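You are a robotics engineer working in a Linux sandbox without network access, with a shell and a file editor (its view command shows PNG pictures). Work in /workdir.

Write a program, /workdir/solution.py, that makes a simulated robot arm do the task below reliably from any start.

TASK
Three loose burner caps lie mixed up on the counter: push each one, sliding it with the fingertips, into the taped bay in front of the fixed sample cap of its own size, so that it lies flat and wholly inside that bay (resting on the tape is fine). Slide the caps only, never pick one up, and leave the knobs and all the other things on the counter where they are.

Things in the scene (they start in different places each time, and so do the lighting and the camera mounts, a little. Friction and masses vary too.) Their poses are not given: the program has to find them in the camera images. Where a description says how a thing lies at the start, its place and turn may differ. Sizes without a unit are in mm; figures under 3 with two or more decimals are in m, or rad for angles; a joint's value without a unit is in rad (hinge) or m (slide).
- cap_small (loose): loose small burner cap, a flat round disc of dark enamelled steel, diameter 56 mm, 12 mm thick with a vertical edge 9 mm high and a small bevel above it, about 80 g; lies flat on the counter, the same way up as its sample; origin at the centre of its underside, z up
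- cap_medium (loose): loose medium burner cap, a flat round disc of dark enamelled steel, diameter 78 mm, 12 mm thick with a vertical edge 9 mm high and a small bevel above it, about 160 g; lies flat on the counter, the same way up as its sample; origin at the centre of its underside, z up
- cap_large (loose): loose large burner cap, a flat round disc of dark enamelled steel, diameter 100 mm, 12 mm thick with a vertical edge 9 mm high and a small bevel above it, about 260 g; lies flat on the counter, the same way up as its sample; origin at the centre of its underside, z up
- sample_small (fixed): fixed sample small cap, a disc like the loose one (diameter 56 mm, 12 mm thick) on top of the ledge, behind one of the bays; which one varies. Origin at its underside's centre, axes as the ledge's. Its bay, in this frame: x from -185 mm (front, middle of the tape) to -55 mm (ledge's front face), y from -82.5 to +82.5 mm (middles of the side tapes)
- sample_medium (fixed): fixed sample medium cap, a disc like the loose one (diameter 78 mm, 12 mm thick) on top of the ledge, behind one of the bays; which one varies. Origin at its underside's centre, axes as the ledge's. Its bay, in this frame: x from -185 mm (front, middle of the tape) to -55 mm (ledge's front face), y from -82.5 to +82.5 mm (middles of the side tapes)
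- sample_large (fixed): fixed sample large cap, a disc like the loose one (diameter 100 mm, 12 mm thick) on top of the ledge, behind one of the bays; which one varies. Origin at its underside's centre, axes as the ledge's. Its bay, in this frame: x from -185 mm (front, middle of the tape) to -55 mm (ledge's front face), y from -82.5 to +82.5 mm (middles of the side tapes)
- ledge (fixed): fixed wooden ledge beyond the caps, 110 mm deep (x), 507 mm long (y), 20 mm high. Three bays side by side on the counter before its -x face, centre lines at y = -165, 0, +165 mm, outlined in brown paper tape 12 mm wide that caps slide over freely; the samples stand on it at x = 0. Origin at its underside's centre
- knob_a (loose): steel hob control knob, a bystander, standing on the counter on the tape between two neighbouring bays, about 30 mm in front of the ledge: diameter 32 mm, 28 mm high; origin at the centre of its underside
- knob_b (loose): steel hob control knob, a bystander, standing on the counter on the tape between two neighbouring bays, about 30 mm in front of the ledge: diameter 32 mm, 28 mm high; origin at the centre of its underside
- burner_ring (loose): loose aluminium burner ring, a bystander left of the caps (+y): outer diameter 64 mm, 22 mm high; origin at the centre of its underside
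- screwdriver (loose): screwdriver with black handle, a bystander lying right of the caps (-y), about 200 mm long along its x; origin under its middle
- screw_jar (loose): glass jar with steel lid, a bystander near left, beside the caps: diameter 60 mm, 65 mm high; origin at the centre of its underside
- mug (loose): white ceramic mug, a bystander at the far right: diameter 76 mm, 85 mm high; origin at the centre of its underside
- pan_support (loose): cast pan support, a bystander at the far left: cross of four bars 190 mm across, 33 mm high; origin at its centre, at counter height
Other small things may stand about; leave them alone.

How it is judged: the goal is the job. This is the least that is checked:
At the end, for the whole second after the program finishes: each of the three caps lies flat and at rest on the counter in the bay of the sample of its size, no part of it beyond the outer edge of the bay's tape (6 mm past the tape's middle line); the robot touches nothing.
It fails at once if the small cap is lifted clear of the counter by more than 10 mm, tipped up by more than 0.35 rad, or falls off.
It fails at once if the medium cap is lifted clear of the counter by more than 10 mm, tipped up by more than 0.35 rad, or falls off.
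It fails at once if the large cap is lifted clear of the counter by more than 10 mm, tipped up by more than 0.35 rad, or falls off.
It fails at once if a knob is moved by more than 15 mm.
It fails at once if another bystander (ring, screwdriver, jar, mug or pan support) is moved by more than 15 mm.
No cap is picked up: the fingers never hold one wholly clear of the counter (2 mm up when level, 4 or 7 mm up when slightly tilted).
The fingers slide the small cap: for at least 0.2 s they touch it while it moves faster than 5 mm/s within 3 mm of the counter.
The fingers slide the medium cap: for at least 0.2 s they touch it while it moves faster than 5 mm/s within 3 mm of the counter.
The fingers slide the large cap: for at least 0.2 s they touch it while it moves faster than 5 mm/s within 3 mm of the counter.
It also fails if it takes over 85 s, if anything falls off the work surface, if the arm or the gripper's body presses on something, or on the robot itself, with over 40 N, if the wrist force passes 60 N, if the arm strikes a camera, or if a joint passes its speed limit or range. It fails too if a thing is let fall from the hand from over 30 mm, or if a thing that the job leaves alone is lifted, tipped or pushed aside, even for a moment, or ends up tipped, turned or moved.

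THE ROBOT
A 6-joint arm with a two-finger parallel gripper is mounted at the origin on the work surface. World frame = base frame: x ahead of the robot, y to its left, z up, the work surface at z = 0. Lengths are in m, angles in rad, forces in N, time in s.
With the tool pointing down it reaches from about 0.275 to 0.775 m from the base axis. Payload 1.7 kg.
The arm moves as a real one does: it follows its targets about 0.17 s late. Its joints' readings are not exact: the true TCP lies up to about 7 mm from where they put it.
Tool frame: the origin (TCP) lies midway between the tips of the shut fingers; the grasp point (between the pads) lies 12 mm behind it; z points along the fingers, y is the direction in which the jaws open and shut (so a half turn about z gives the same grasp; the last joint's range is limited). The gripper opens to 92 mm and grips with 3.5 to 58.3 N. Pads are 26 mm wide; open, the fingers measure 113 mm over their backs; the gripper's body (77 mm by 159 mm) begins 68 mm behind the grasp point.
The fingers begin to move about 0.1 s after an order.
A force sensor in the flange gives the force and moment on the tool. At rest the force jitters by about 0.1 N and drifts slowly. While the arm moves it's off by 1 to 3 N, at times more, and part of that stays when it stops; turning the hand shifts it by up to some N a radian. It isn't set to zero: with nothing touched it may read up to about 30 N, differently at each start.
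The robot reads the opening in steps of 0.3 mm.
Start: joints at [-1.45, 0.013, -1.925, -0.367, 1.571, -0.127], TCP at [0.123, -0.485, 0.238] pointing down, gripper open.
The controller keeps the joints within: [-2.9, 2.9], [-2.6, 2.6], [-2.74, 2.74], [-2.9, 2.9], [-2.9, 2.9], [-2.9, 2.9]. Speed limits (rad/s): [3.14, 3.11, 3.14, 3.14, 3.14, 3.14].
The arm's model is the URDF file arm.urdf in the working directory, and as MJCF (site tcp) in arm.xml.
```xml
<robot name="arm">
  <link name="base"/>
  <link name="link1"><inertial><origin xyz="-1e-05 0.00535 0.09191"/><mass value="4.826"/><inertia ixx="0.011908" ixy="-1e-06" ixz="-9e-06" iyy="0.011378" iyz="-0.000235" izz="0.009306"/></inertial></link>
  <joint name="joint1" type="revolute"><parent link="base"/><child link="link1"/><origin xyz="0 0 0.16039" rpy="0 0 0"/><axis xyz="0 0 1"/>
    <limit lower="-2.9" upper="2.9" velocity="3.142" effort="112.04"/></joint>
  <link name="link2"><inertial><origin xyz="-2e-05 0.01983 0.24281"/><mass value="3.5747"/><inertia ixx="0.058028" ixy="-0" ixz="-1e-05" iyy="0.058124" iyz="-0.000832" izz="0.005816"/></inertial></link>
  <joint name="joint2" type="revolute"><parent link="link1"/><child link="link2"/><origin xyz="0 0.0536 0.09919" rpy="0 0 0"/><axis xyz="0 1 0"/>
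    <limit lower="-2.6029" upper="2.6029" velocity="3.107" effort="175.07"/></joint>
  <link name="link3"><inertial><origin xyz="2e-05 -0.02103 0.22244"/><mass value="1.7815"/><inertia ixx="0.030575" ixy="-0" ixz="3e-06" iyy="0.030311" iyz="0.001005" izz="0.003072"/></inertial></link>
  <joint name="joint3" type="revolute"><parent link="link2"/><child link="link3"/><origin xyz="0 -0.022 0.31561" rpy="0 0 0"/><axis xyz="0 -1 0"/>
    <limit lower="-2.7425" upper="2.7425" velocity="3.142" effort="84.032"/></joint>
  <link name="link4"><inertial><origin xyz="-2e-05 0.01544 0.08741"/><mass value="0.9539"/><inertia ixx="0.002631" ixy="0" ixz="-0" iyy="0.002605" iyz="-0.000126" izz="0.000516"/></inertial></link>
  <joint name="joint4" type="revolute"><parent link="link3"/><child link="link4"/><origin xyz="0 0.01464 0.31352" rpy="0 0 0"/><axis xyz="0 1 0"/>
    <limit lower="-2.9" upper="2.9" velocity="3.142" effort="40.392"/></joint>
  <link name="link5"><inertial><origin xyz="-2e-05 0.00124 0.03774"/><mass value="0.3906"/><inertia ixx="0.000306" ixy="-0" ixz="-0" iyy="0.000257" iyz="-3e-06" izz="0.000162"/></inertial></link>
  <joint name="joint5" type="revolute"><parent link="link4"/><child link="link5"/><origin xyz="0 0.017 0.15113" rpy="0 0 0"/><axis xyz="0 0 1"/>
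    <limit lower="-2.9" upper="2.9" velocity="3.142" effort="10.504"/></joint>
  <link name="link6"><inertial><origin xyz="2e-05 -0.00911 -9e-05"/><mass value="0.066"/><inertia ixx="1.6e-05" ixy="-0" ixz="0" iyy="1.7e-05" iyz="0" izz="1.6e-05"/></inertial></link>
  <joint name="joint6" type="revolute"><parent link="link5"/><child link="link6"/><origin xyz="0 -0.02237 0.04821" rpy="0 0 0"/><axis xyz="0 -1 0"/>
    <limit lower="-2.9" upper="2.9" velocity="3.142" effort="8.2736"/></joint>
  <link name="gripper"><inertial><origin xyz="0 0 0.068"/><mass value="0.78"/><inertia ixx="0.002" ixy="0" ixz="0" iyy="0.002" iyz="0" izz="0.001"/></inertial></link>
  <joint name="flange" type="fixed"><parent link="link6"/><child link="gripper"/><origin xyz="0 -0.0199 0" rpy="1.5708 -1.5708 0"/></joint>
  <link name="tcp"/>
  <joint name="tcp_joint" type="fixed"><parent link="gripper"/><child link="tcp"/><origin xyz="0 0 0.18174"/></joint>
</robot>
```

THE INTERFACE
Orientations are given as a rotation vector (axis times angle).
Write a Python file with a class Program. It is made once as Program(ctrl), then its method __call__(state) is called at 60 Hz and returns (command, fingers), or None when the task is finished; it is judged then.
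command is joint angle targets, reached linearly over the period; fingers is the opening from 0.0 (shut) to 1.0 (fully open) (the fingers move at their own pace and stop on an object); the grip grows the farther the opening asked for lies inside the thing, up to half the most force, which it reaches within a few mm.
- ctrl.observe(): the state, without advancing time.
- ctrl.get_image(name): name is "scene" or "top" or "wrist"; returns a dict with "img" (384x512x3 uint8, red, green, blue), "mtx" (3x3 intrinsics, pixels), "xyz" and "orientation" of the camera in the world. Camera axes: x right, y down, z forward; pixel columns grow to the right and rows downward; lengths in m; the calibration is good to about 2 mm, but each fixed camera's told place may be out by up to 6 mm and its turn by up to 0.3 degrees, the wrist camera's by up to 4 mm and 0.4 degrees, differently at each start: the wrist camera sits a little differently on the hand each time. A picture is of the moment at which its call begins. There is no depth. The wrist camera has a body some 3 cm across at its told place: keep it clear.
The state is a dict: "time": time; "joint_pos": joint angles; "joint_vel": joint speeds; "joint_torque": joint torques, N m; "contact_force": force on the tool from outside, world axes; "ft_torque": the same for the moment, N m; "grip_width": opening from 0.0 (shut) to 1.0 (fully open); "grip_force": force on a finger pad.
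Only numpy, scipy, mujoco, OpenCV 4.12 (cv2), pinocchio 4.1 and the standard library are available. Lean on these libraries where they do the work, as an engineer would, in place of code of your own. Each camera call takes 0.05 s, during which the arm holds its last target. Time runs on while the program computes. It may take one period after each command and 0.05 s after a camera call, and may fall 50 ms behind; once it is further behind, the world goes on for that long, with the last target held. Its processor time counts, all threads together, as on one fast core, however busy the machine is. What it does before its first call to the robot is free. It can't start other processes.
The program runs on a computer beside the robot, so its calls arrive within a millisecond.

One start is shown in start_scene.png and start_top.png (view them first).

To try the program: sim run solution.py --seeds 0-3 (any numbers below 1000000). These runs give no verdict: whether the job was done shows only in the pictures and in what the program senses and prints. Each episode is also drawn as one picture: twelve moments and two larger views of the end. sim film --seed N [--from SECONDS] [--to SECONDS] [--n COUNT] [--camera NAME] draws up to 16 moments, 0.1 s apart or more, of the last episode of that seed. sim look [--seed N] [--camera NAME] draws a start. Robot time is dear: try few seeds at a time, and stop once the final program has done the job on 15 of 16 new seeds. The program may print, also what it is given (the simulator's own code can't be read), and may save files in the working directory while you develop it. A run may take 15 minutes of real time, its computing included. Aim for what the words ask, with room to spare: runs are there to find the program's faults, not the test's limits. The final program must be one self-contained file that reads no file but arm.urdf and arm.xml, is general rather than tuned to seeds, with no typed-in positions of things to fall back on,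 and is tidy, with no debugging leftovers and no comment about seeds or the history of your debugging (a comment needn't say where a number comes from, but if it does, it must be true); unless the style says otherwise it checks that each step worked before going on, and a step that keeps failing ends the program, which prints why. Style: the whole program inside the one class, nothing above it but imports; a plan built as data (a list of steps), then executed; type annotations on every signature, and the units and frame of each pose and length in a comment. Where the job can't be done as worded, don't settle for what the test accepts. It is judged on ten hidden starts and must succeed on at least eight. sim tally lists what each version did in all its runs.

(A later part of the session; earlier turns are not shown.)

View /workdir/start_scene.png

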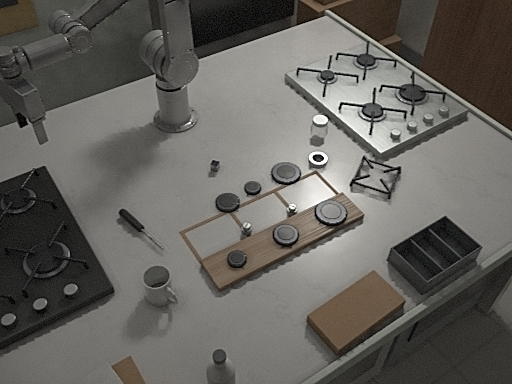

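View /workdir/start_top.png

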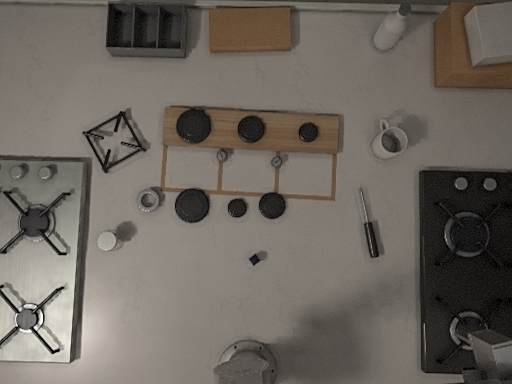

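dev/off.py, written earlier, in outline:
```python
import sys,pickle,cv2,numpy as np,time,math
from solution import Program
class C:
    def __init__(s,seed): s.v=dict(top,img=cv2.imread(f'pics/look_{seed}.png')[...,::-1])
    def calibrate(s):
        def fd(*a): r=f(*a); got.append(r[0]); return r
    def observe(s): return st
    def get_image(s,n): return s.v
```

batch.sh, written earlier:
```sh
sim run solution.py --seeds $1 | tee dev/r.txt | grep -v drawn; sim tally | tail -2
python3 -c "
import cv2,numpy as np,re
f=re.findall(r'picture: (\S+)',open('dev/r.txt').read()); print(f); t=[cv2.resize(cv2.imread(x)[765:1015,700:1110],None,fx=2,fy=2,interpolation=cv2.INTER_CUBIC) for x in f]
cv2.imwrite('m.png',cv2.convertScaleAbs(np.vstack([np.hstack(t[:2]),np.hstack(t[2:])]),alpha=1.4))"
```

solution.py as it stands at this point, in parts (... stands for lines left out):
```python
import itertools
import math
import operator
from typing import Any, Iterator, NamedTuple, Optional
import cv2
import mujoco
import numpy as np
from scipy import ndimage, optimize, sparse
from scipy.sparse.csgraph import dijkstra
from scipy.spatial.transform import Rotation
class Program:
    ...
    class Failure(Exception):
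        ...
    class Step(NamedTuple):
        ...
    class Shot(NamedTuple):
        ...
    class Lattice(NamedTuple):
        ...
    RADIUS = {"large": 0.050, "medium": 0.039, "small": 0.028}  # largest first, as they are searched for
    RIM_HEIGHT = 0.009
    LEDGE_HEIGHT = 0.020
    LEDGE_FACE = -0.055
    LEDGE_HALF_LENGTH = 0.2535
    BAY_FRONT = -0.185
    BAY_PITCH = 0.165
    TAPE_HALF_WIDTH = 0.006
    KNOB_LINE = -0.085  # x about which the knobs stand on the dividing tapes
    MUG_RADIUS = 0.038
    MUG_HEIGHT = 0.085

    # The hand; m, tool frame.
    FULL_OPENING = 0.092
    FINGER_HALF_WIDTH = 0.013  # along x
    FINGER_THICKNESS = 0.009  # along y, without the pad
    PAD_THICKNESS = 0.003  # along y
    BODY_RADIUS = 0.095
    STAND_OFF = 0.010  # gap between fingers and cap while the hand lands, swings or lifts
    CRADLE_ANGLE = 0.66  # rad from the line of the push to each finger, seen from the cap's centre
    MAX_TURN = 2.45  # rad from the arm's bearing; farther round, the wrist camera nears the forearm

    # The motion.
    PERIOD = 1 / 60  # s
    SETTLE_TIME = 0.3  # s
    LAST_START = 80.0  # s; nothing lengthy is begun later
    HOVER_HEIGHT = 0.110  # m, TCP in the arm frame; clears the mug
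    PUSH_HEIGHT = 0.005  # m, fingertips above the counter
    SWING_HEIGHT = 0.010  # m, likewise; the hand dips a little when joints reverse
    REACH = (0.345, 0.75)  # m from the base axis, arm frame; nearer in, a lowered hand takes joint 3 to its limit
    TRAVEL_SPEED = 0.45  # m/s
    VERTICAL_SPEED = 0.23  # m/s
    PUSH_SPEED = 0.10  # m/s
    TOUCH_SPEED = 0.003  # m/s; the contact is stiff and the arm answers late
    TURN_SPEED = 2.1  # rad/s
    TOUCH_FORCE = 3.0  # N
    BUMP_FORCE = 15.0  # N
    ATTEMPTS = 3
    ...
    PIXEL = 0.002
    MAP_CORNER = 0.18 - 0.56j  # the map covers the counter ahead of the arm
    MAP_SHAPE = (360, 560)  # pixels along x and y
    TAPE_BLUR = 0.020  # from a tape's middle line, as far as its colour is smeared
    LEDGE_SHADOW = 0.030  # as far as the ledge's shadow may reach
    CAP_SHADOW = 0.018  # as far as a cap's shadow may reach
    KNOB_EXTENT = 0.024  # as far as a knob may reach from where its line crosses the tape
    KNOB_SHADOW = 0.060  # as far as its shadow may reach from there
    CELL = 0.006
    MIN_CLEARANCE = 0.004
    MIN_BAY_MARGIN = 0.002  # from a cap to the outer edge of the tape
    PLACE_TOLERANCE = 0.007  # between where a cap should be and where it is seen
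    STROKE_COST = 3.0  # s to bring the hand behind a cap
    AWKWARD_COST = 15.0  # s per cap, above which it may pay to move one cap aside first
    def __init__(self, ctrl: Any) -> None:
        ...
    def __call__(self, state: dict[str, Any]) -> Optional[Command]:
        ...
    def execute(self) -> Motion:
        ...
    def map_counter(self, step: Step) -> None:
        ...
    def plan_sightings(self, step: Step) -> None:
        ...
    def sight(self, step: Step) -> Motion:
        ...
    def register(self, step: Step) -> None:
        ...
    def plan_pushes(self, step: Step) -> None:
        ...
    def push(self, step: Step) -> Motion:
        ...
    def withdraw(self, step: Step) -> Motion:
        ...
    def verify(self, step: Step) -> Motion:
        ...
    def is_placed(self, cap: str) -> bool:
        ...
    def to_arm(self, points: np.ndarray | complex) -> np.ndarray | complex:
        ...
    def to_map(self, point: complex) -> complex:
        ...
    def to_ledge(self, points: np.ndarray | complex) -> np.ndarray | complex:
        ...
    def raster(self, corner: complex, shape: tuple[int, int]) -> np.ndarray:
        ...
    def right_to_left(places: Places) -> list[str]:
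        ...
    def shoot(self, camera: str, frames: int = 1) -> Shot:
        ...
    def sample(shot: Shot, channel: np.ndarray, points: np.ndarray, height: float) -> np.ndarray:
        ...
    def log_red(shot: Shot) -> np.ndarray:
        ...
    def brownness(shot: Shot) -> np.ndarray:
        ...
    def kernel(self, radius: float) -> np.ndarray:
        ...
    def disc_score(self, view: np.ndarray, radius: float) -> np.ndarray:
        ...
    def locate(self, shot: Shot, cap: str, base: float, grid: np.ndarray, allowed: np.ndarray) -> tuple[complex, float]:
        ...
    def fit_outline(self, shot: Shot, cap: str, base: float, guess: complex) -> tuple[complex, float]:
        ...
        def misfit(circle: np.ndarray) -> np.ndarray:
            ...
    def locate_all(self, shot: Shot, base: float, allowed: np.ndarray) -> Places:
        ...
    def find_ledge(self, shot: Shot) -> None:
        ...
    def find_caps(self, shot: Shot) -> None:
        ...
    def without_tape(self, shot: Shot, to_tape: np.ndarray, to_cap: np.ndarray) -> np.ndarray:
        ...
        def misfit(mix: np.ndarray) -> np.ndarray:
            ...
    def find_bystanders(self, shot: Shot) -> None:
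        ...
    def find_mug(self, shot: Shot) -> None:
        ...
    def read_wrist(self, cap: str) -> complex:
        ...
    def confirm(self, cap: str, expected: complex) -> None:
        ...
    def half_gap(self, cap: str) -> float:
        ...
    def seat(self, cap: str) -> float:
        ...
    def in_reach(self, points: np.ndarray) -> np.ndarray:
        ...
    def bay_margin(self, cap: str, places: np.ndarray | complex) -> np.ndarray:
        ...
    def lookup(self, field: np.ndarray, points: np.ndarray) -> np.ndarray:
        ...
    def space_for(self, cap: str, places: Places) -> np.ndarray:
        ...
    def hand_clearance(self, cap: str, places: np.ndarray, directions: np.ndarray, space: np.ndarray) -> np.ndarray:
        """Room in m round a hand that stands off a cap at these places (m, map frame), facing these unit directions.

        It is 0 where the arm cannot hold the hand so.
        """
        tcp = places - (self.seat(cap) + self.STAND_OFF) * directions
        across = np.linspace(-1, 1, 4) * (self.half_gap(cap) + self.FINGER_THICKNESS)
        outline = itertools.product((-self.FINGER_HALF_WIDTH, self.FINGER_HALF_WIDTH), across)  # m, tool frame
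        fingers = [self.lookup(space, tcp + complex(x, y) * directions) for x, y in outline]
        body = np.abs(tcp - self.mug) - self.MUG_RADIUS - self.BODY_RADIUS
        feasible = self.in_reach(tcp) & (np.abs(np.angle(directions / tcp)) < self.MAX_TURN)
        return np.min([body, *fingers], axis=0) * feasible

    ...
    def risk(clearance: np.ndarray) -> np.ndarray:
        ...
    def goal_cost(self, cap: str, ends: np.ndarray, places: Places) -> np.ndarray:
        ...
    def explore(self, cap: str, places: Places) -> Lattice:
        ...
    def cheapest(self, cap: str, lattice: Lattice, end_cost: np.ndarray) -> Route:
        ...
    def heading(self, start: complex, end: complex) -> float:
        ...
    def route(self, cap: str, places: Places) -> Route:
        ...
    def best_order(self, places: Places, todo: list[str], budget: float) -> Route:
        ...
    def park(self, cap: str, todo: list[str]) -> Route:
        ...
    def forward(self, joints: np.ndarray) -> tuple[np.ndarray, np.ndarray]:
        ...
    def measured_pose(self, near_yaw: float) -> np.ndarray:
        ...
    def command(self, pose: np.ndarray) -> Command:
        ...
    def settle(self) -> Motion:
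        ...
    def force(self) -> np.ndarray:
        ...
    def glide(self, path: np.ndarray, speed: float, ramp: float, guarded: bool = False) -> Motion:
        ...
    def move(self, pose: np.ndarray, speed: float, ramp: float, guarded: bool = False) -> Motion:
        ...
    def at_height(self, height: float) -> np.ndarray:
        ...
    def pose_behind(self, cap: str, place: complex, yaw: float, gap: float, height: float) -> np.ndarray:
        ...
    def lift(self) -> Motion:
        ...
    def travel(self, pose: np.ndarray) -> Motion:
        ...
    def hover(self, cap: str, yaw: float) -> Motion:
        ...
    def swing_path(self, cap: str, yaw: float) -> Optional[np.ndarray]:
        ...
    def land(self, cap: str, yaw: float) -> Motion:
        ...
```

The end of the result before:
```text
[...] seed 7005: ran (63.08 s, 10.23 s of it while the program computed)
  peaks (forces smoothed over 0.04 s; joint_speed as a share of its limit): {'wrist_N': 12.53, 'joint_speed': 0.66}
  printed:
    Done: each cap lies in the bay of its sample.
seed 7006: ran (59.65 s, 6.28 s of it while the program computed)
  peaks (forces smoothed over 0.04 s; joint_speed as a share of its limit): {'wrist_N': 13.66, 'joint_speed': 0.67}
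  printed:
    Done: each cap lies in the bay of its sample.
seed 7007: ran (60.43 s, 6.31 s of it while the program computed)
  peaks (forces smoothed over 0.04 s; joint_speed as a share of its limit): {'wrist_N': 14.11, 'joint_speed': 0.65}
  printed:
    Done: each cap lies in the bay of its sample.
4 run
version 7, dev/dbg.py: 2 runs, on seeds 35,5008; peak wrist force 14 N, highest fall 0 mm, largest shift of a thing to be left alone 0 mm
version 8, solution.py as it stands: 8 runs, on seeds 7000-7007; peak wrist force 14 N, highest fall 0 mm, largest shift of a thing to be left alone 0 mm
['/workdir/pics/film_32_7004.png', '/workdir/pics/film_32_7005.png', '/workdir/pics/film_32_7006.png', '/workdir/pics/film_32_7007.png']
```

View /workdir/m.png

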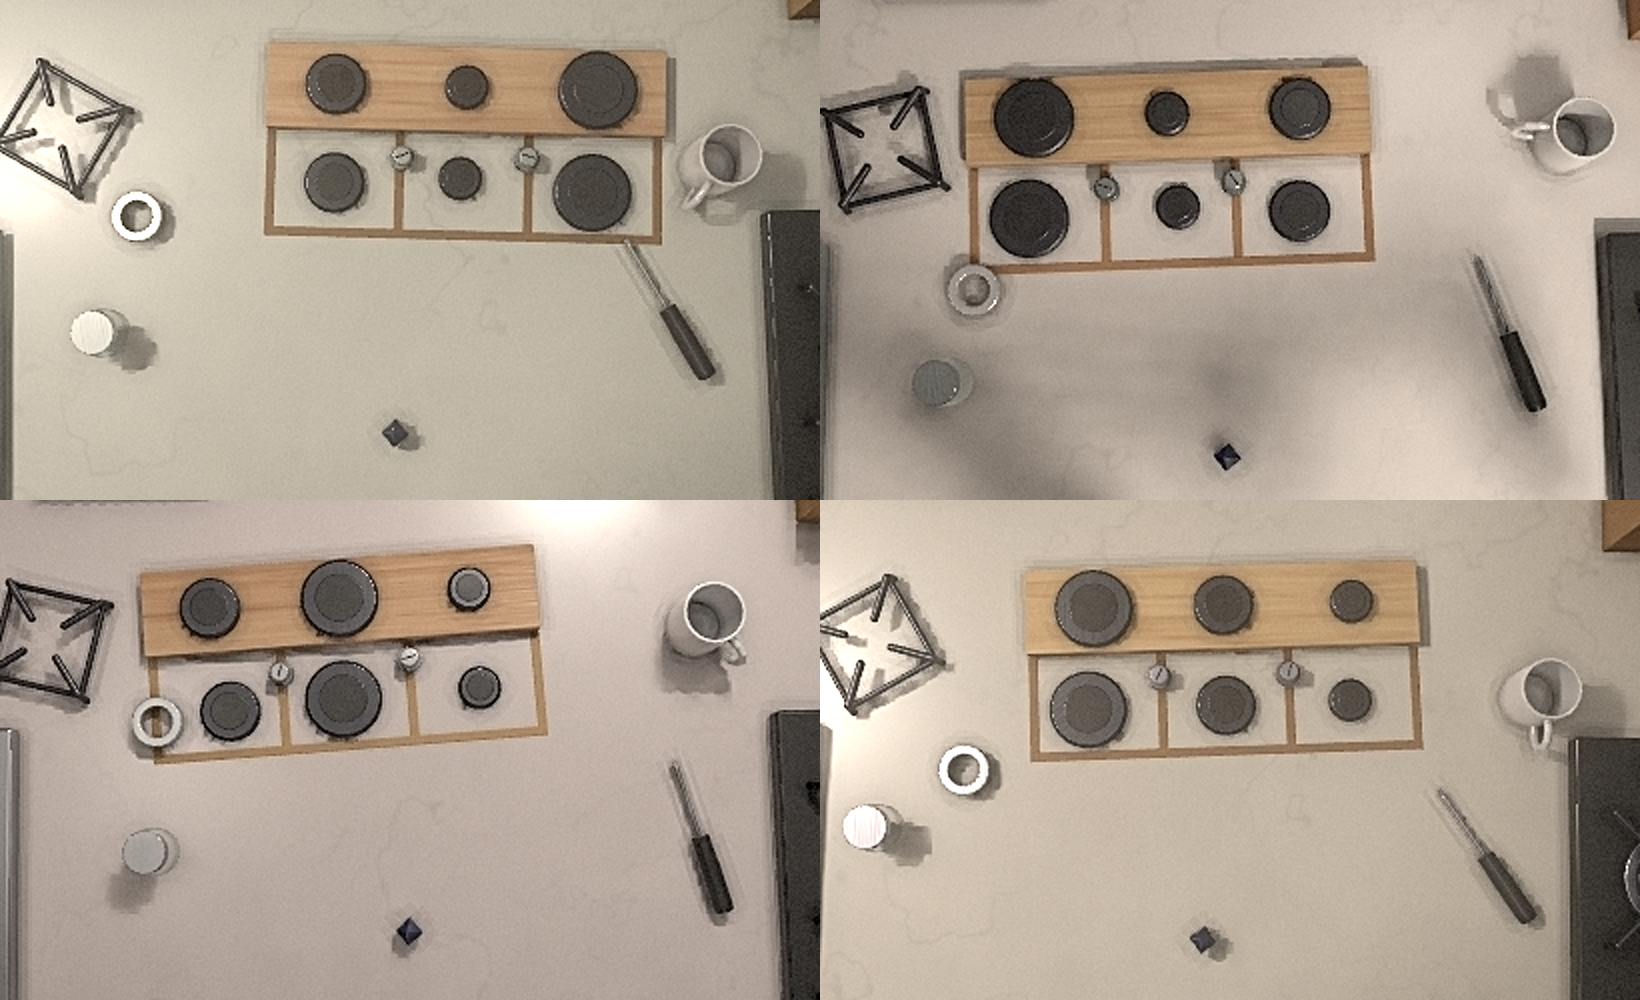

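```bash
cd /workdir; sh dev/batch.sh 7008-7011
```

View /workdir/m.png

```text
seed 7008: ran (48.96 s, 2.94 s of it while the program computed)
  peaks (forces smoothed over 0.04 s; joint_speed as a share of its limit): {'wrist_N': 11.1, 'joint_speed': 0.66}
  printed:
    Done: each cap lies in the bay of its sample.
seed 7009: ran (54.87 s, 4.02 s of it while the program computed)
  peaks (forces smoothed over 0.04 s; joint_speed as a share of its limit): {'wrist_N': 11.46, 'joint_speed': 0.66}
  printed:
    Done: each cap lies in the bay of its sample.
seed 7010: ran (24.1 s, 13.78 s of it while the program computed)
  peaks (forces smoothed over 0.04 s; joint_speed as a share of its limit): {'wrist_N': 1.34, 'joint_speed': 0.66}
  printed:
    Trying again after plan_pushes: the caps cannot reach their bays without touching something else
    Trying again after plan_pushes: the caps cannot reach their bays without touching something else
    Stopped at plan_pushes: the caps cannot reach their bays without touching something else
seed 7011: ran (68.08 s, 6.3 s of it while the program computed)
  peaks (forces smoothed over 0.04 s; joint_speed as a share of its limit): {'wrist_N': 11.74, 'joint_speed': 0.66}
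  printed:
    Done: each cap lies in the bay of its sample.
4 run
version 7, dev/dbg.py: 2 runs, on seeds 35,5008; peak wrist force 14 N, highest fall 0 mm, largest shift of a thing to be left alone 0 mm
version 8, solution.py as it stands: 12 runs, on seeds 7000-7011; peak wrist force 14 N, highest fall 0 mm, largest shift of a thing to be left alone 0 mm
['/workdir/pics/film_36_7008.png', '/workdir/pics/film_36_7009.png', '/workdir/pics/film_36_7010.png', '/workdir/pics/film_36_7011.png']
```

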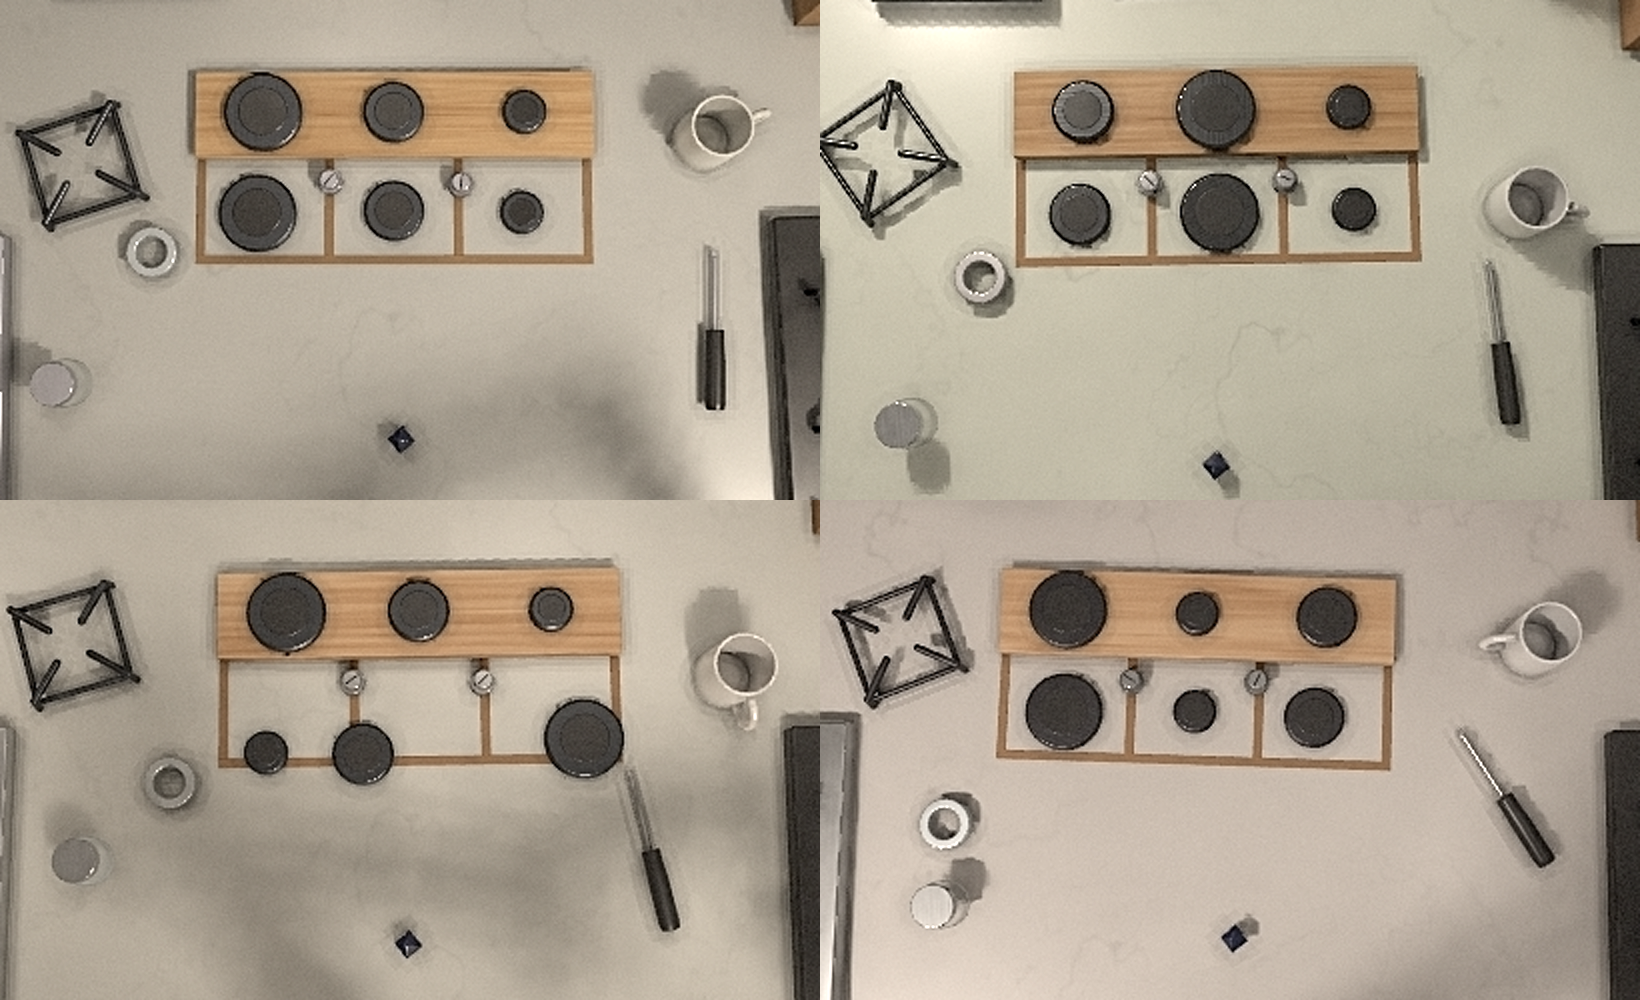

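```bash
cd /workdir; f=$(sim look --seed 7010 --camera top | awk '{print $2}'); echo $f; [ "$f" != /workdir/pics/look_7010.png ] && cp $f pics/look_7010.png; cat > dev/t6.py <<'E'
import sys; sys.path.insert(0,'dev')
from off import *
for br in (.095,.085,.075,.06):
    p=Program(C(7010).calibrate()); p.BODY_RADIUS=br; p.map_counter(None)
    print(br,'large cap to mug',round(abs(p.caps['large']-p.mug),3),{c:round(p.route(c,{c:p.caps[c]})[0],1) for c in p.RADIUS})
E
OMP_NUM_THREADS=1 python3 dev/t6.py; sh dev/batch.sh 7012-7015; md5sum solution.py
```

View /workdir/m.png

```text
/workdir/pics/look_146.png
0.095 large cap to mug 0.192 {'large': inf, 'medium': 5.7, 'small': 11.1}
0.085 large cap to mug 0.192 {'large': 31.7, 'medium': 5.7, 'small': 11.1}
0.075 large cap to mug 0.192 {'large': 20.2, 'medium': 5.7, 'small': 11.1}
0.06 large cap to mug 0.192 {'large': 19.8, 'medium': 5.7, 'small': 11.1}
seed 7012: ran (64.54 s, 8.79 s of it while the program computed)
  peaks (forces smoothed over 0.04 s; joint_speed as a share of its limit): {'wrist_N': 10.72, 'joint_speed': 0.65}
  printed:
    Done: each cap lies in the bay of its sample.
seed 7013: ran (42.08 s, 2.71 s of it while the program computed)
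  peaks (forces smoothed over 0.04 s; joint_speed as a share of its limit): {'wrist_N': 13.13, 'joint_speed': 0.65}
  printed:
    Done: each cap lies in the bay of its sample.
seed 7014: ran (24.54 s, 13.56 s of it while the program computed)
  peaks (forces smoothed over 0.04 s; joint_speed as a share of its limit): {'wrist_N': 1.34, 'joint_speed': 0.65}
  printed:
    Trying again after plan_pushes: the caps cannot reach their bays without touching something else
    Trying again after plan_pushes: the caps cannot reach their bays without touching something else
    Stopped at plan_pushes: the caps cannot reach their bays without touching something else
seed 7015: ran (42.52 s, 3.05 s of it while the program computed)
  peaks (forces smoothed over 0.04 s; joint_speed as a share of its limit): {'wrist_N': 12.61, 'joint_speed': 0.65}
  printed:
    Done: each cap lies in the bay of its sample.
4 run
version 7, dev/dbg.py: 2 runs, on seeds 35,5008; peak wrist force 14 N, highest fall 0 mm, largest shift of a thing to be left alone 0 mm
version 8, solution.py as it stands: 16 runs, on seeds 7000-7015; peak wrist force 14 N, highest fall 0 mm, largest shift of a thing to be left alone 0 mm
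['/workdir/pics/film_40_7012.png', '/workdir/pics/film_40_7013.png', '/workdir/pics/film_40_7014.png', '/workdir/pics/film_40_7015.png']
f6bfabe5098ae6638006bb08b350b1df  solution.py
```

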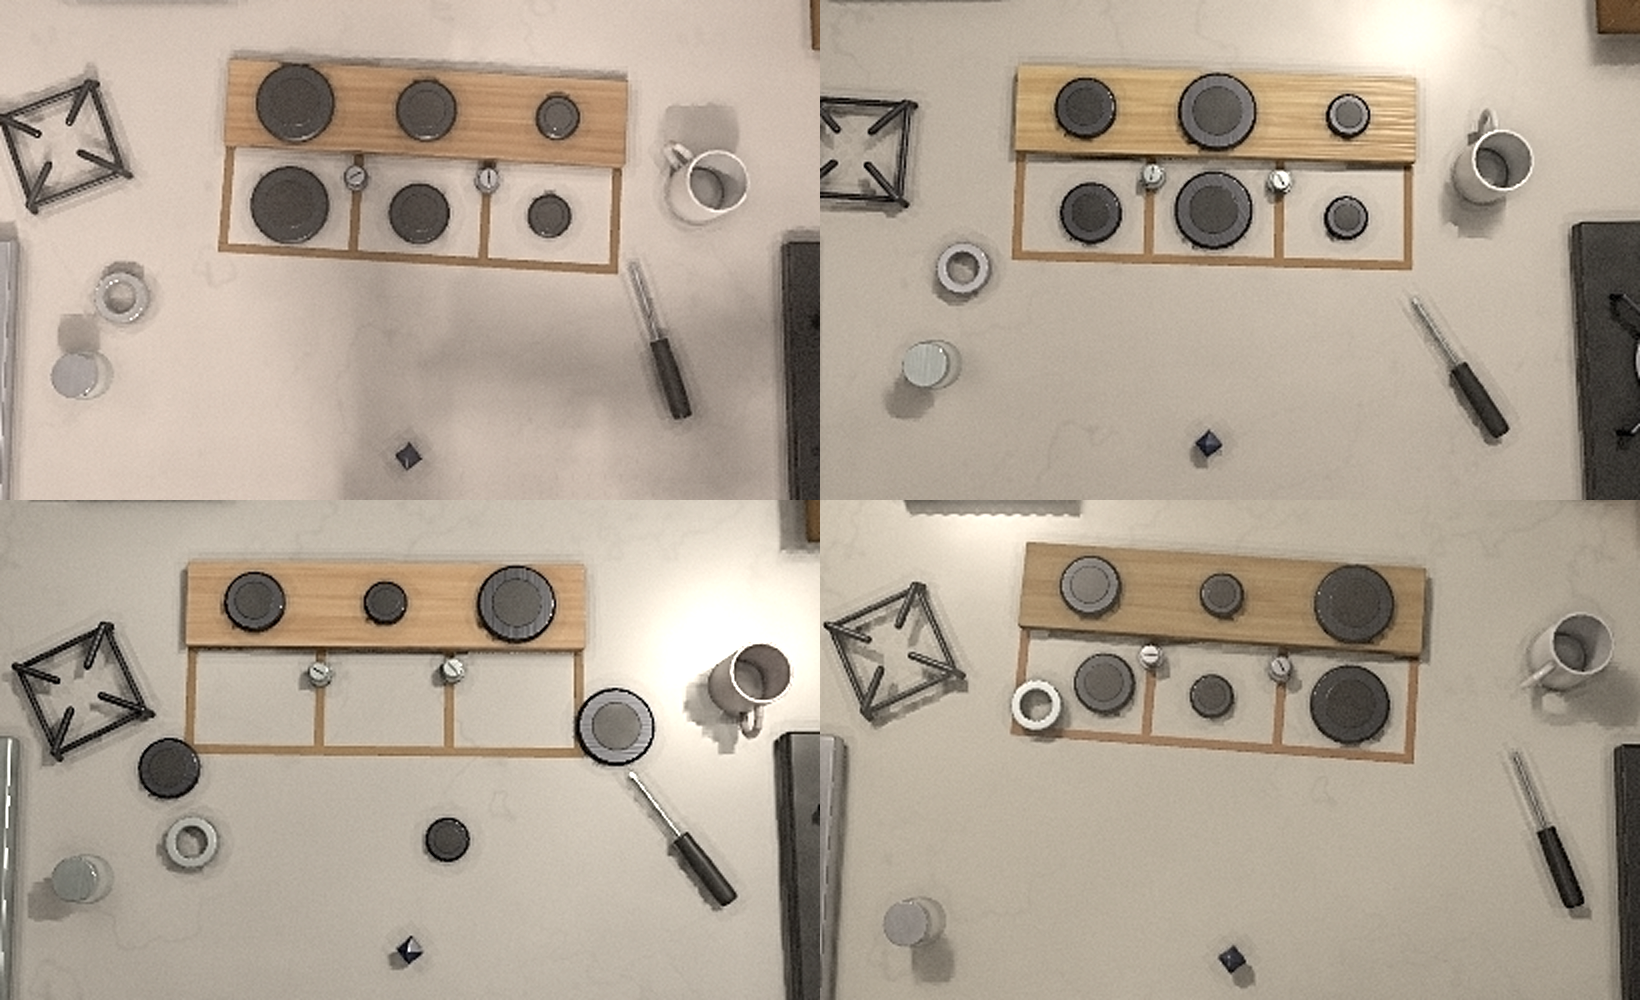

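```bash
cd /workdir; f=$(sim look --seed 7014 --camera top | awk '{print $2}'); cp $f pics/look_7014.png; cp pics/look_145.png pics/look_5008.png; cat > dev/g.py <<'E'
import pickle,cv2,numpy as np,itertools
from scipy.spatial.transform import Rotation as R
L,_=pickle.load(open('dev/probe.pkl','rb')); rows=[]
for cam in ('top','scene'):
    row=[]
    for k in (2,3,4):
        tag,st,(p,r),ims=L[k]; v=ims[cam]; Rc=R.from_rotvec(v['orientation']).as_matrix()
        def pr(x): u=v['mtx']@Rc.T@(p+r@np.array(x)-v['xyz']); return u[:2]/u[2]
        c=pr([0,0,-.1]).astype(int); o=c-55; S=6
        im=cv2.resize(cv2.convertScaleAbs(v['img'][o[1]:o[1]+110,o[0]:o[0]+110,::-1].copy(),alpha=1.4),None,fx=S,fy=S,interpolation=cv2.INTER_CUBIC)
        px=lambda x:tuple(((pr(x)-o+.5)*S).astype(int).tolist())
        for xs,ys,zs,col in (((-.0385,.0385),(-.0795,.0795),(-.08,),(0,255,0)),((-.07,-.0385),(-.025,.025),(-.08,),(0,0,255))):
            q=[px([x,y,zs[0]]) for x,y in ((xs[0],ys[0]),(xs[0],ys[1]),(xs[1],ys[1]),(xs[1],ys[0]))]
            cv2.polylines(im,[np.array(q)],True,col,1)
        cv2.circle(im,px([0,0,0]),3,(255,0,0),-1); row.append(im)
    rows.append(np.hstack(row))
cv2.imwrite('m.png',np.vstack(rows))
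E
python3 dev/g.py
```

View /workdir/m.png

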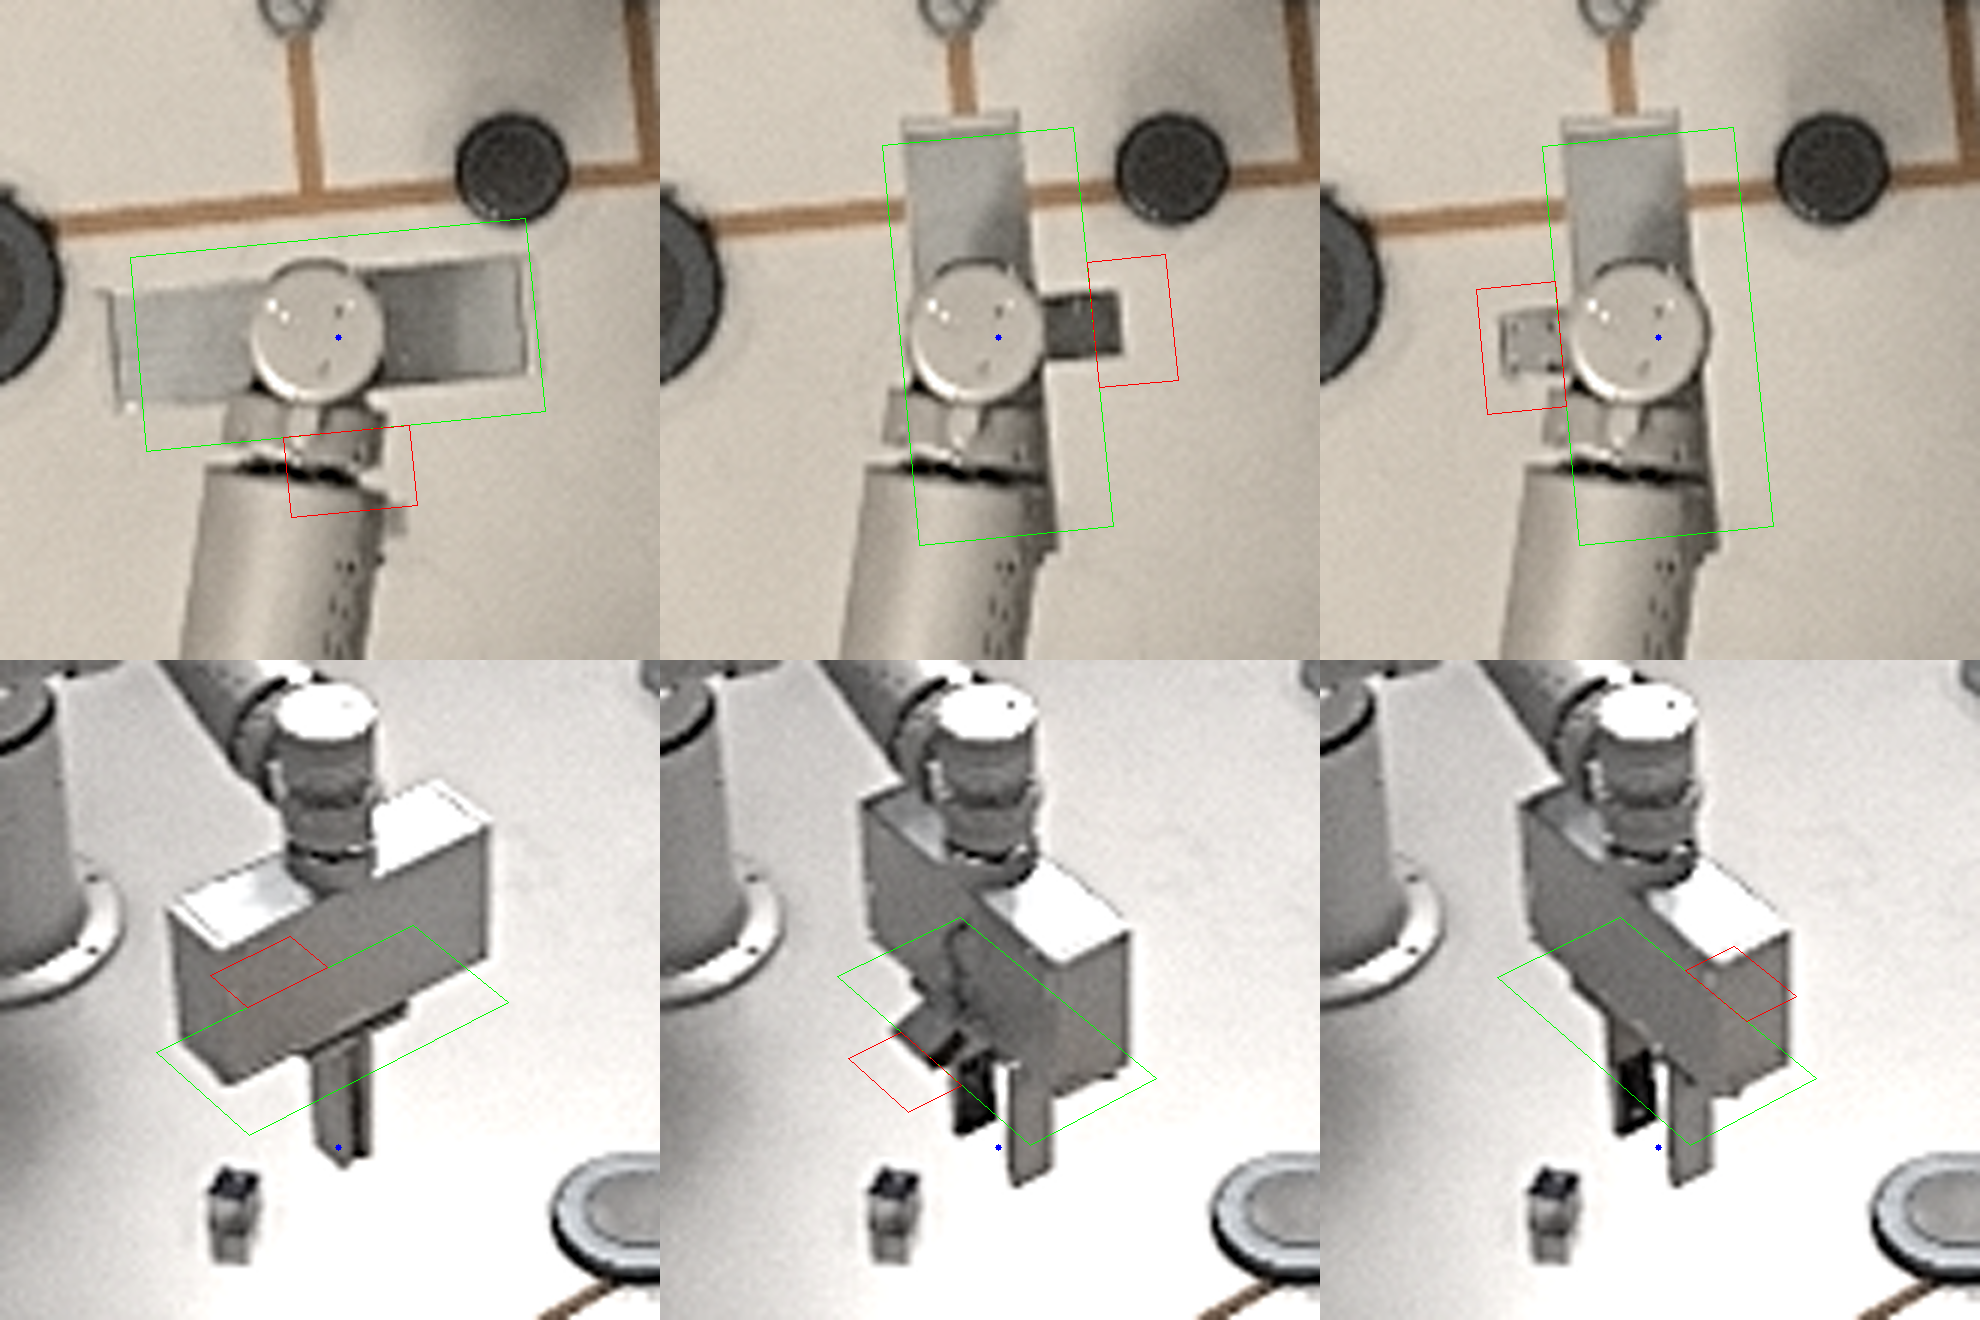

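```bash
cd /workdir; python3 - <<'E'
s=open('solution.py').read()
def rep(a,b):
    global s
    assert s.count(a)==1,a
    s=s.replace(a,b)
rep("    BODY_RADIUS = 0.095\n","    BODY_SPAN = (-0.056, 0.039)  # along x, with the bracket on its back\n    BODY_HALF_LENGTH = 0.080  # along y\n")
rep('''        body = np.abs(tcp - self.mug) - self.MUG_RADIUS - self.BODY_RADIUS
''','''        mug = (self.mug - tcp) / directions  # m, tool frame
        nearest = mug.real.clip(*self.BODY_SPAN) + 1j * mug.imag.clip(-self.BODY_HALF_LENGTH, self.BODY_HALF_LENGTH)
        body = np.abs(mug - nearest) - self.MUG_RADIUS
''')
open('solution.py','w').write(s)
E
export OMP_NUM_THREADS=1; python3 dev/off.py '[7010,7014,5008,13]'
for s in $(seq 200 319); do f=$(sim look --seed $s --camera top | awk '{print $2}'); cp $f pics/look_$((s+10000)).png; done
for a in 10200 10230 10260 10290; do python3 dev/off.py "range($a,$a+30)" > dev/o$a.txt 2>&1 & done; wait; cat dev/o10{200,230,260,290}.txt | wc -l;  cat dev/o10{200,230,260,290}.txt | awk '{ if (length($6)>7 || $10<6 || $12<6 || NF>14 || $14<8) print }'
```

```text
7010 map 0.00 plan 7.96  len 0.00 cap 1000 hand 1000 margin 0 the caps cannot reach their bays without touching something else
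7014 map 1.92 plan 2.55 msll len 0.48 cap 8 hand 10 margin 15 
5008 map 1.58 plan 1.65 ssmmmll len 1.11 cap 15 hand 20 margin 21 
13 map 1.29 plan 8.23 smmmsll len 1.02 cap 18 hand 12 margin 17 
120
10209 map 2.37 plan 5.59 lssllmmm len 1.36 cap 15 hand 23 margin 21 
10215 map 0.00 plan 2.68  len 0.00 cap 1000 hand 1000 margin 0 a bystander leaves the medium cap no room in its bay
10217 map 1.07 plan 7.08 mssll len 0.90 cap 8 hand 17 margin 4 
10222 map 2.84 plan 7.25 smmlllss len 1.38 cap 18 hand 31 margin 18 
10229 map 0.00 plan 2.34  len 0.00 cap 1000 hand 1000 margin 0 a bystander leaves the medium cap no room in its bay
10230 map 4.86 plan 5.11 msslllmm len 1.16 cap 10 hand 12 margin 17 
10232 map 3.10 plan 0.47 ssm len 0.43 cap 14 hand 22 margin -341 
10241 map 0.00 plan 6.42  len 0.00 cap 1000 hand 1000 margin 0 the caps cannot reach their bays without touching something else
10246 map 1.54 plan 1.36 smlll len 0.56 cap 5 hand 11 margin 20 
10251 map 0.00 plan 6.05  len 0.00 cap 1000 hand 1000 margin 0 the caps cannot reach their bays without touching something else
10253 map 2.96 plan 4.02 sslmmmmmss len 1.85 cap 20 hand 15 margin 12 
10255 map 2.14 plan 7.80 sllmmmss len 1.25 cap 16 hand 18 margin 20 
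10259 map 3.57 plan 1.03 ssmmmlll len 1.20 cap 19 hand 24 margin 17 
10275 map 0.94 plan 5.34 llsm len 0.79 cap 4 hand 20 margin 20 
10277 map 0.00 plan 7.11  len 0.00 cap 1000 hand 1000 margin 0 the caps cannot reach their bays without touching something else
10300 map 0.74 plan 4.87 llmmmmss len 1.07 cap 13 hand 5 margin 17 
10319 map 2.14 plan 0.48 ms len 0.23 cap 26 hand 43 margin -168
```

```bash
cd /workdir; OMP_NUM_THREADS=1 python3 dev/off.py '[7010,7014,10215,10229,10232,10241,10251,10277,10319,10253,10217,10300]' >/dev/null; python3 -c "
import cv2,numpy as np
a=cv2.imread('dev/o7010.png'); t=[a[i*280:i*280+280,j*500:j*500+500] for i in range(3) for j in range(4)]
cv2.imwrite('m.png',cv2.resize(np.vstack([np.hstack(t[i:i+3]) for i in (0,3,6,9)]),None,fx=1.35,fy=1.35))"
```

View /workdir/m.png

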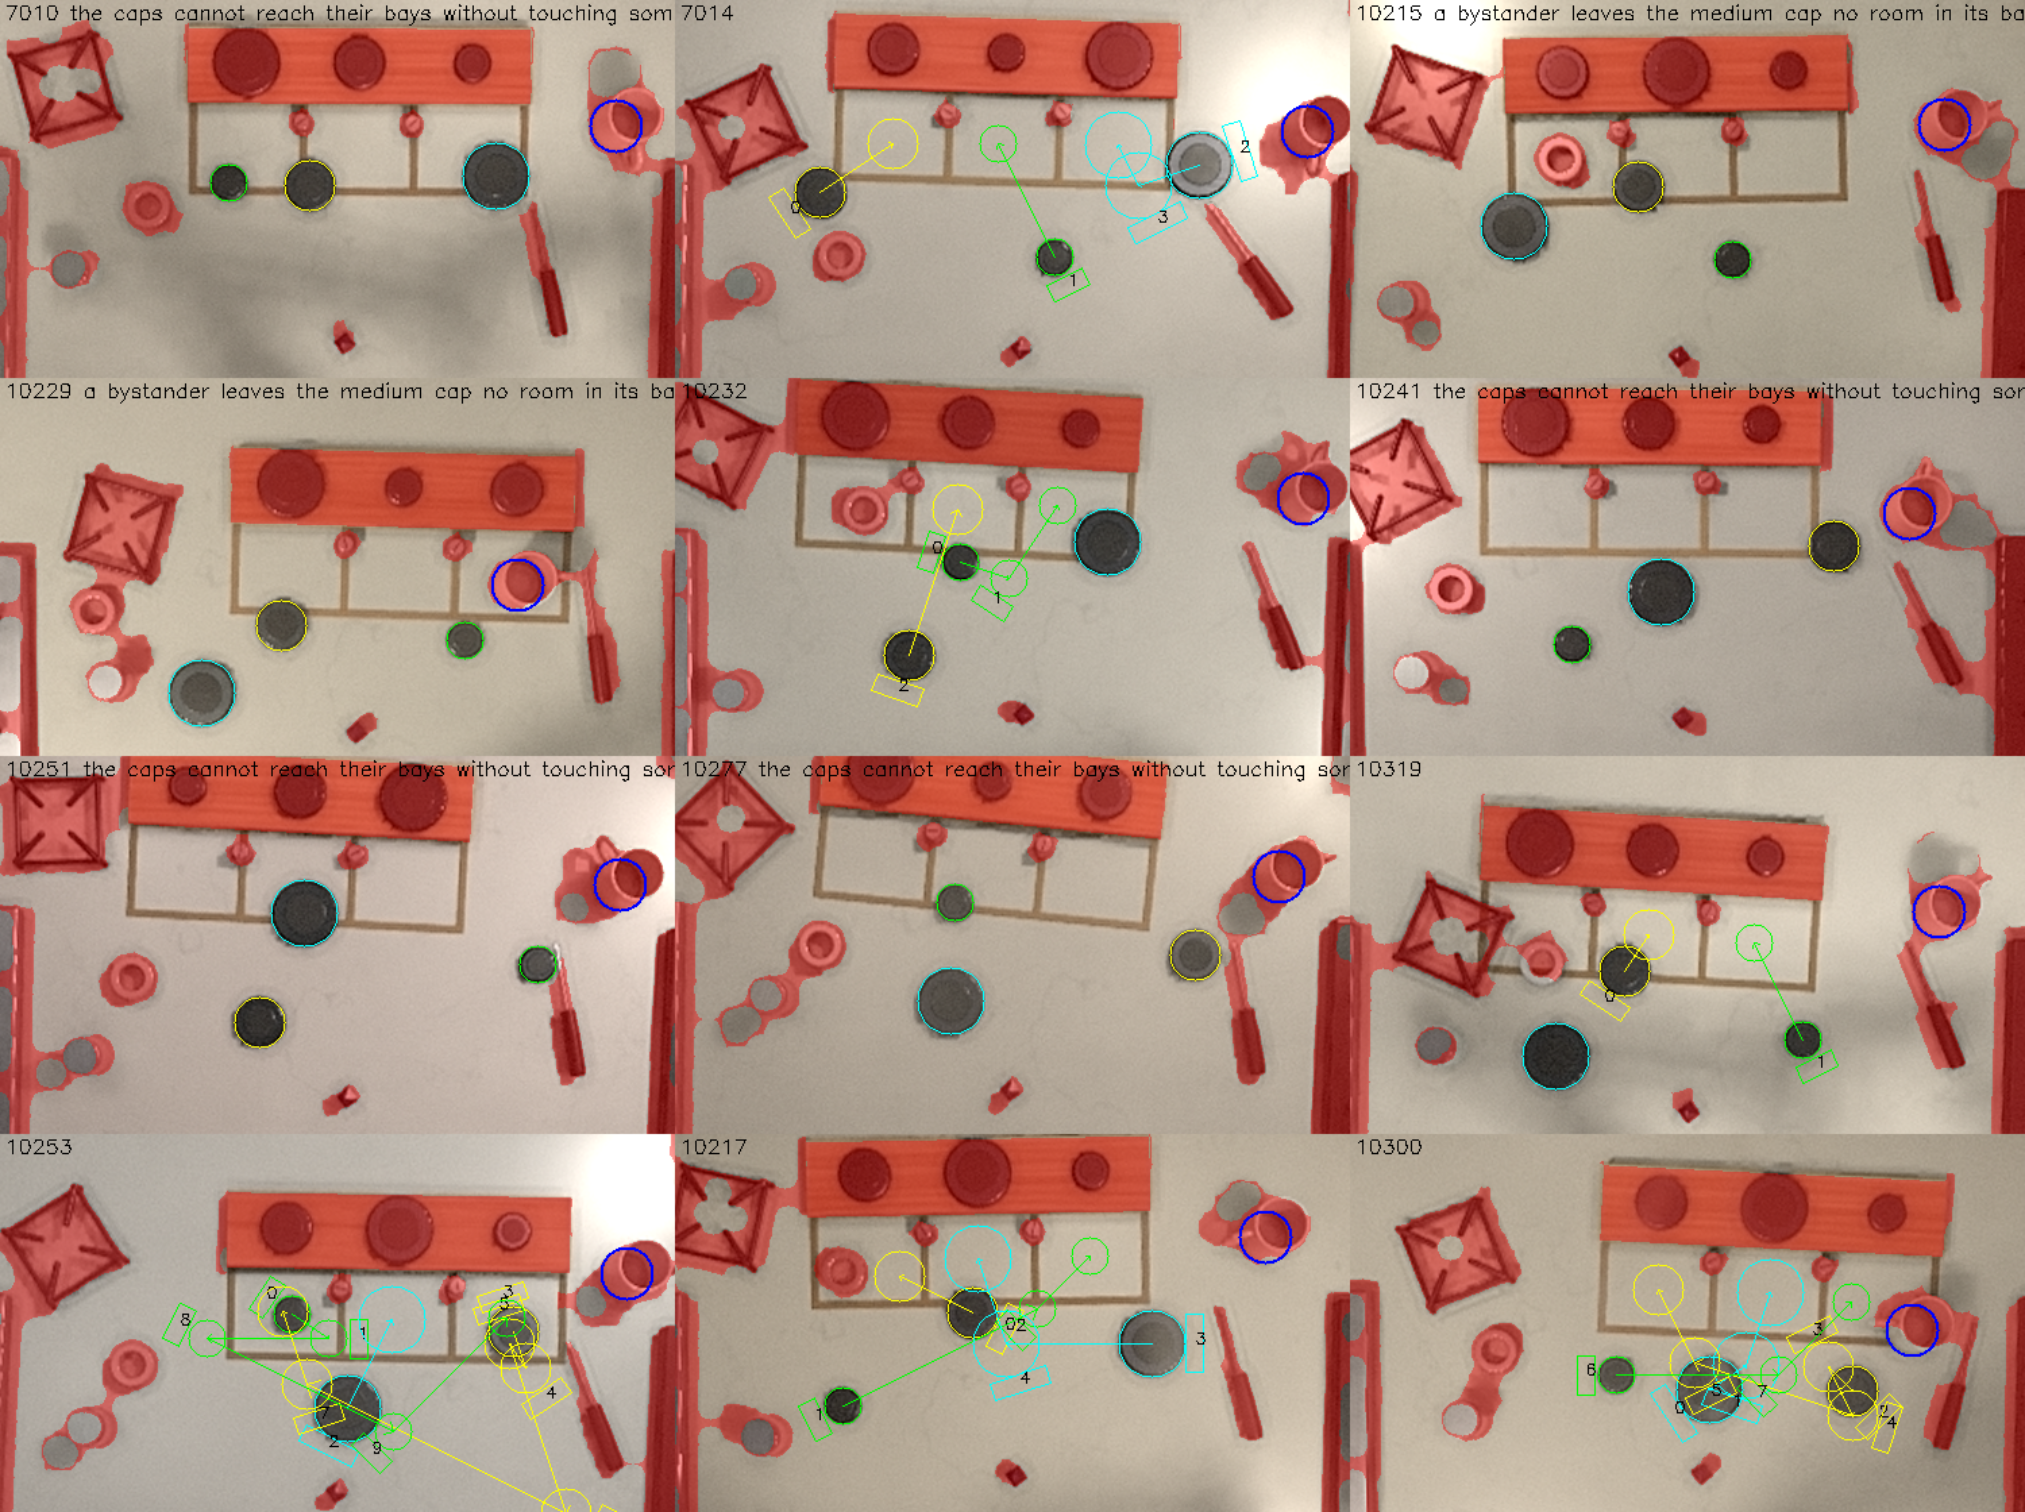

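```bash
cd /workdir; python3 - <<'E'
s=open('solution.py').read()
def rep(a,b):
    global s
    assert s.count(a)==1,a
    s=s.replace(a,b)
rep("    BODY_SPAN = (-0.056, 0.039)  # along x, with the bracket on its back\n    BODY_HALF_LENGTH = 0.080  # along y\n",
"    BODY_BOXES = ((-0.025, 0.025, 0.080), (-0.056, 0.0, 0.016))  # housing and rear bracket: x from, x to, half of y\n")
rep('''        nearest = mug.real.clip(*self.BODY_SPAN) + 1j * mug.imag.clip(-self.BODY_HALF_LENGTH, self.BODY_HALF_LENGTH)
        body = np.abs(mug - nearest) - self.MUG_RADIUS
''','''        body = [np.abs(mug - mug.real.clip(back, front) - 1j * mug.imag.clip(-half, half)) - self.MUG_RADIUS
                for back, front, half in self.BODY_BOXES]
''')
rep("np.min([body, *fingers], axis=0)","np.min(body + fingers, axis=0)")
open('solution.py','w').write(s)
E
cat > dev/t6.py <<'E'
import sys; sys.path.insert(0,'dev')
from off import *
for seed in (7010,10241,10277,10251,10253):
    p=Program(C(seed).calibrate()); p.map_counter(None); print(seed,{c:np.round(p.to_ledge(z),3).item() for c,z in p.caps.items()})
    for c in p.RADIUS:
        k,pk=p.park(c,list(p.RADIUS)); f=lambda R:(round(R[0],1),''.join(s.cap[0] for s in R[1]))
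        print('  ',c,'alone',f(p.route(c,{c:p.caps[c]})),'park',round(k,1),[np.round(p.to_ledge(s.target),3).item() for s in pk],'then',f(p.best_order({**p.caps,c:pk[-1].target},list(p.RADIUS),math.inf)) if pk else '')
E
OMP_NUM_THREADS=1 python3 dev/t6.py
```

```text
7010 {'large': (-0.161-0.204j), 'medium': (-0.177+0.072j), 'small': (-0.173+0.193j)}
   large alone (19.8, 'll') park 16.6 [(-0.125-0.258j)] then (inf, '')
   medium alone (5.7, 'm') park 9.6 [(-0.332-0.163j)] then (inf, '')
   small alone (11.1, 'ss') park 10.8 [(-0.114+0.283j)] then (inf, '')
10241 {'large': (-0.245-0.019j), 'medium': (-0.174-0.276j), 'small': (-0.322+0.112j)}
   large alone (12.2, 'll') park 5.6 [(-0.192+0.143j)] then (84.9, 'mmmmmmsl')
   medium alone (70.0, 'mmmmmm') park 6.2 [(-0.162-0.276j)] then (inf, '')
   small alone (7.2, 's') park 5.7 [(-0.382+0.142j)] then (92.5, 'llmmmmmmss')
10277 {'large': (-0.326+0.031j), 'medium': (-0.221-0.323j), 'small': (-0.179+0.039j)}
   large alone (12.6, 'll') park 4.4 [(-0.339+0.048j)] then (inf, '')
   medium alone (inf, '') park 28.2 [(-0.209-0.322j)] then (inf, '')
   small alone (4.1, 's') park 4.0 [(-0.173-0.02j)] then (inf, '')
10251 {'large': (-0.174-0.015j), 'medium': (-0.338+0.043j), 'small': (-0.231-0.364j)}
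   large alone (12.3, 'll') park 5.4 [(-0.251-0.146j)] then (inf, '')
   medium alone (8.9, 'mm') park 4.0 [(-0.327+0.049j)] then (inf, '')
   small alone (inf, '') park inf [] then 
10253 {'large': (-0.262+0.071j), 'medium': (-0.144-0.173j), 'small': (-0.124+0.156j)}
   large alone (11.4, 'l') park 5.7 [(-0.306+0.196j)] then (inf, '')
   medium alone (23.1, 'mmm') park 13.3 [(-0.216-0.198j)] then (70.5, 'ssslmmm')
   small alone (15.8, 'ss') park 16.6 [(-0.159+0.102j), (-0.162+0.282j)] then (62.9, 'lmmmmmss')
```

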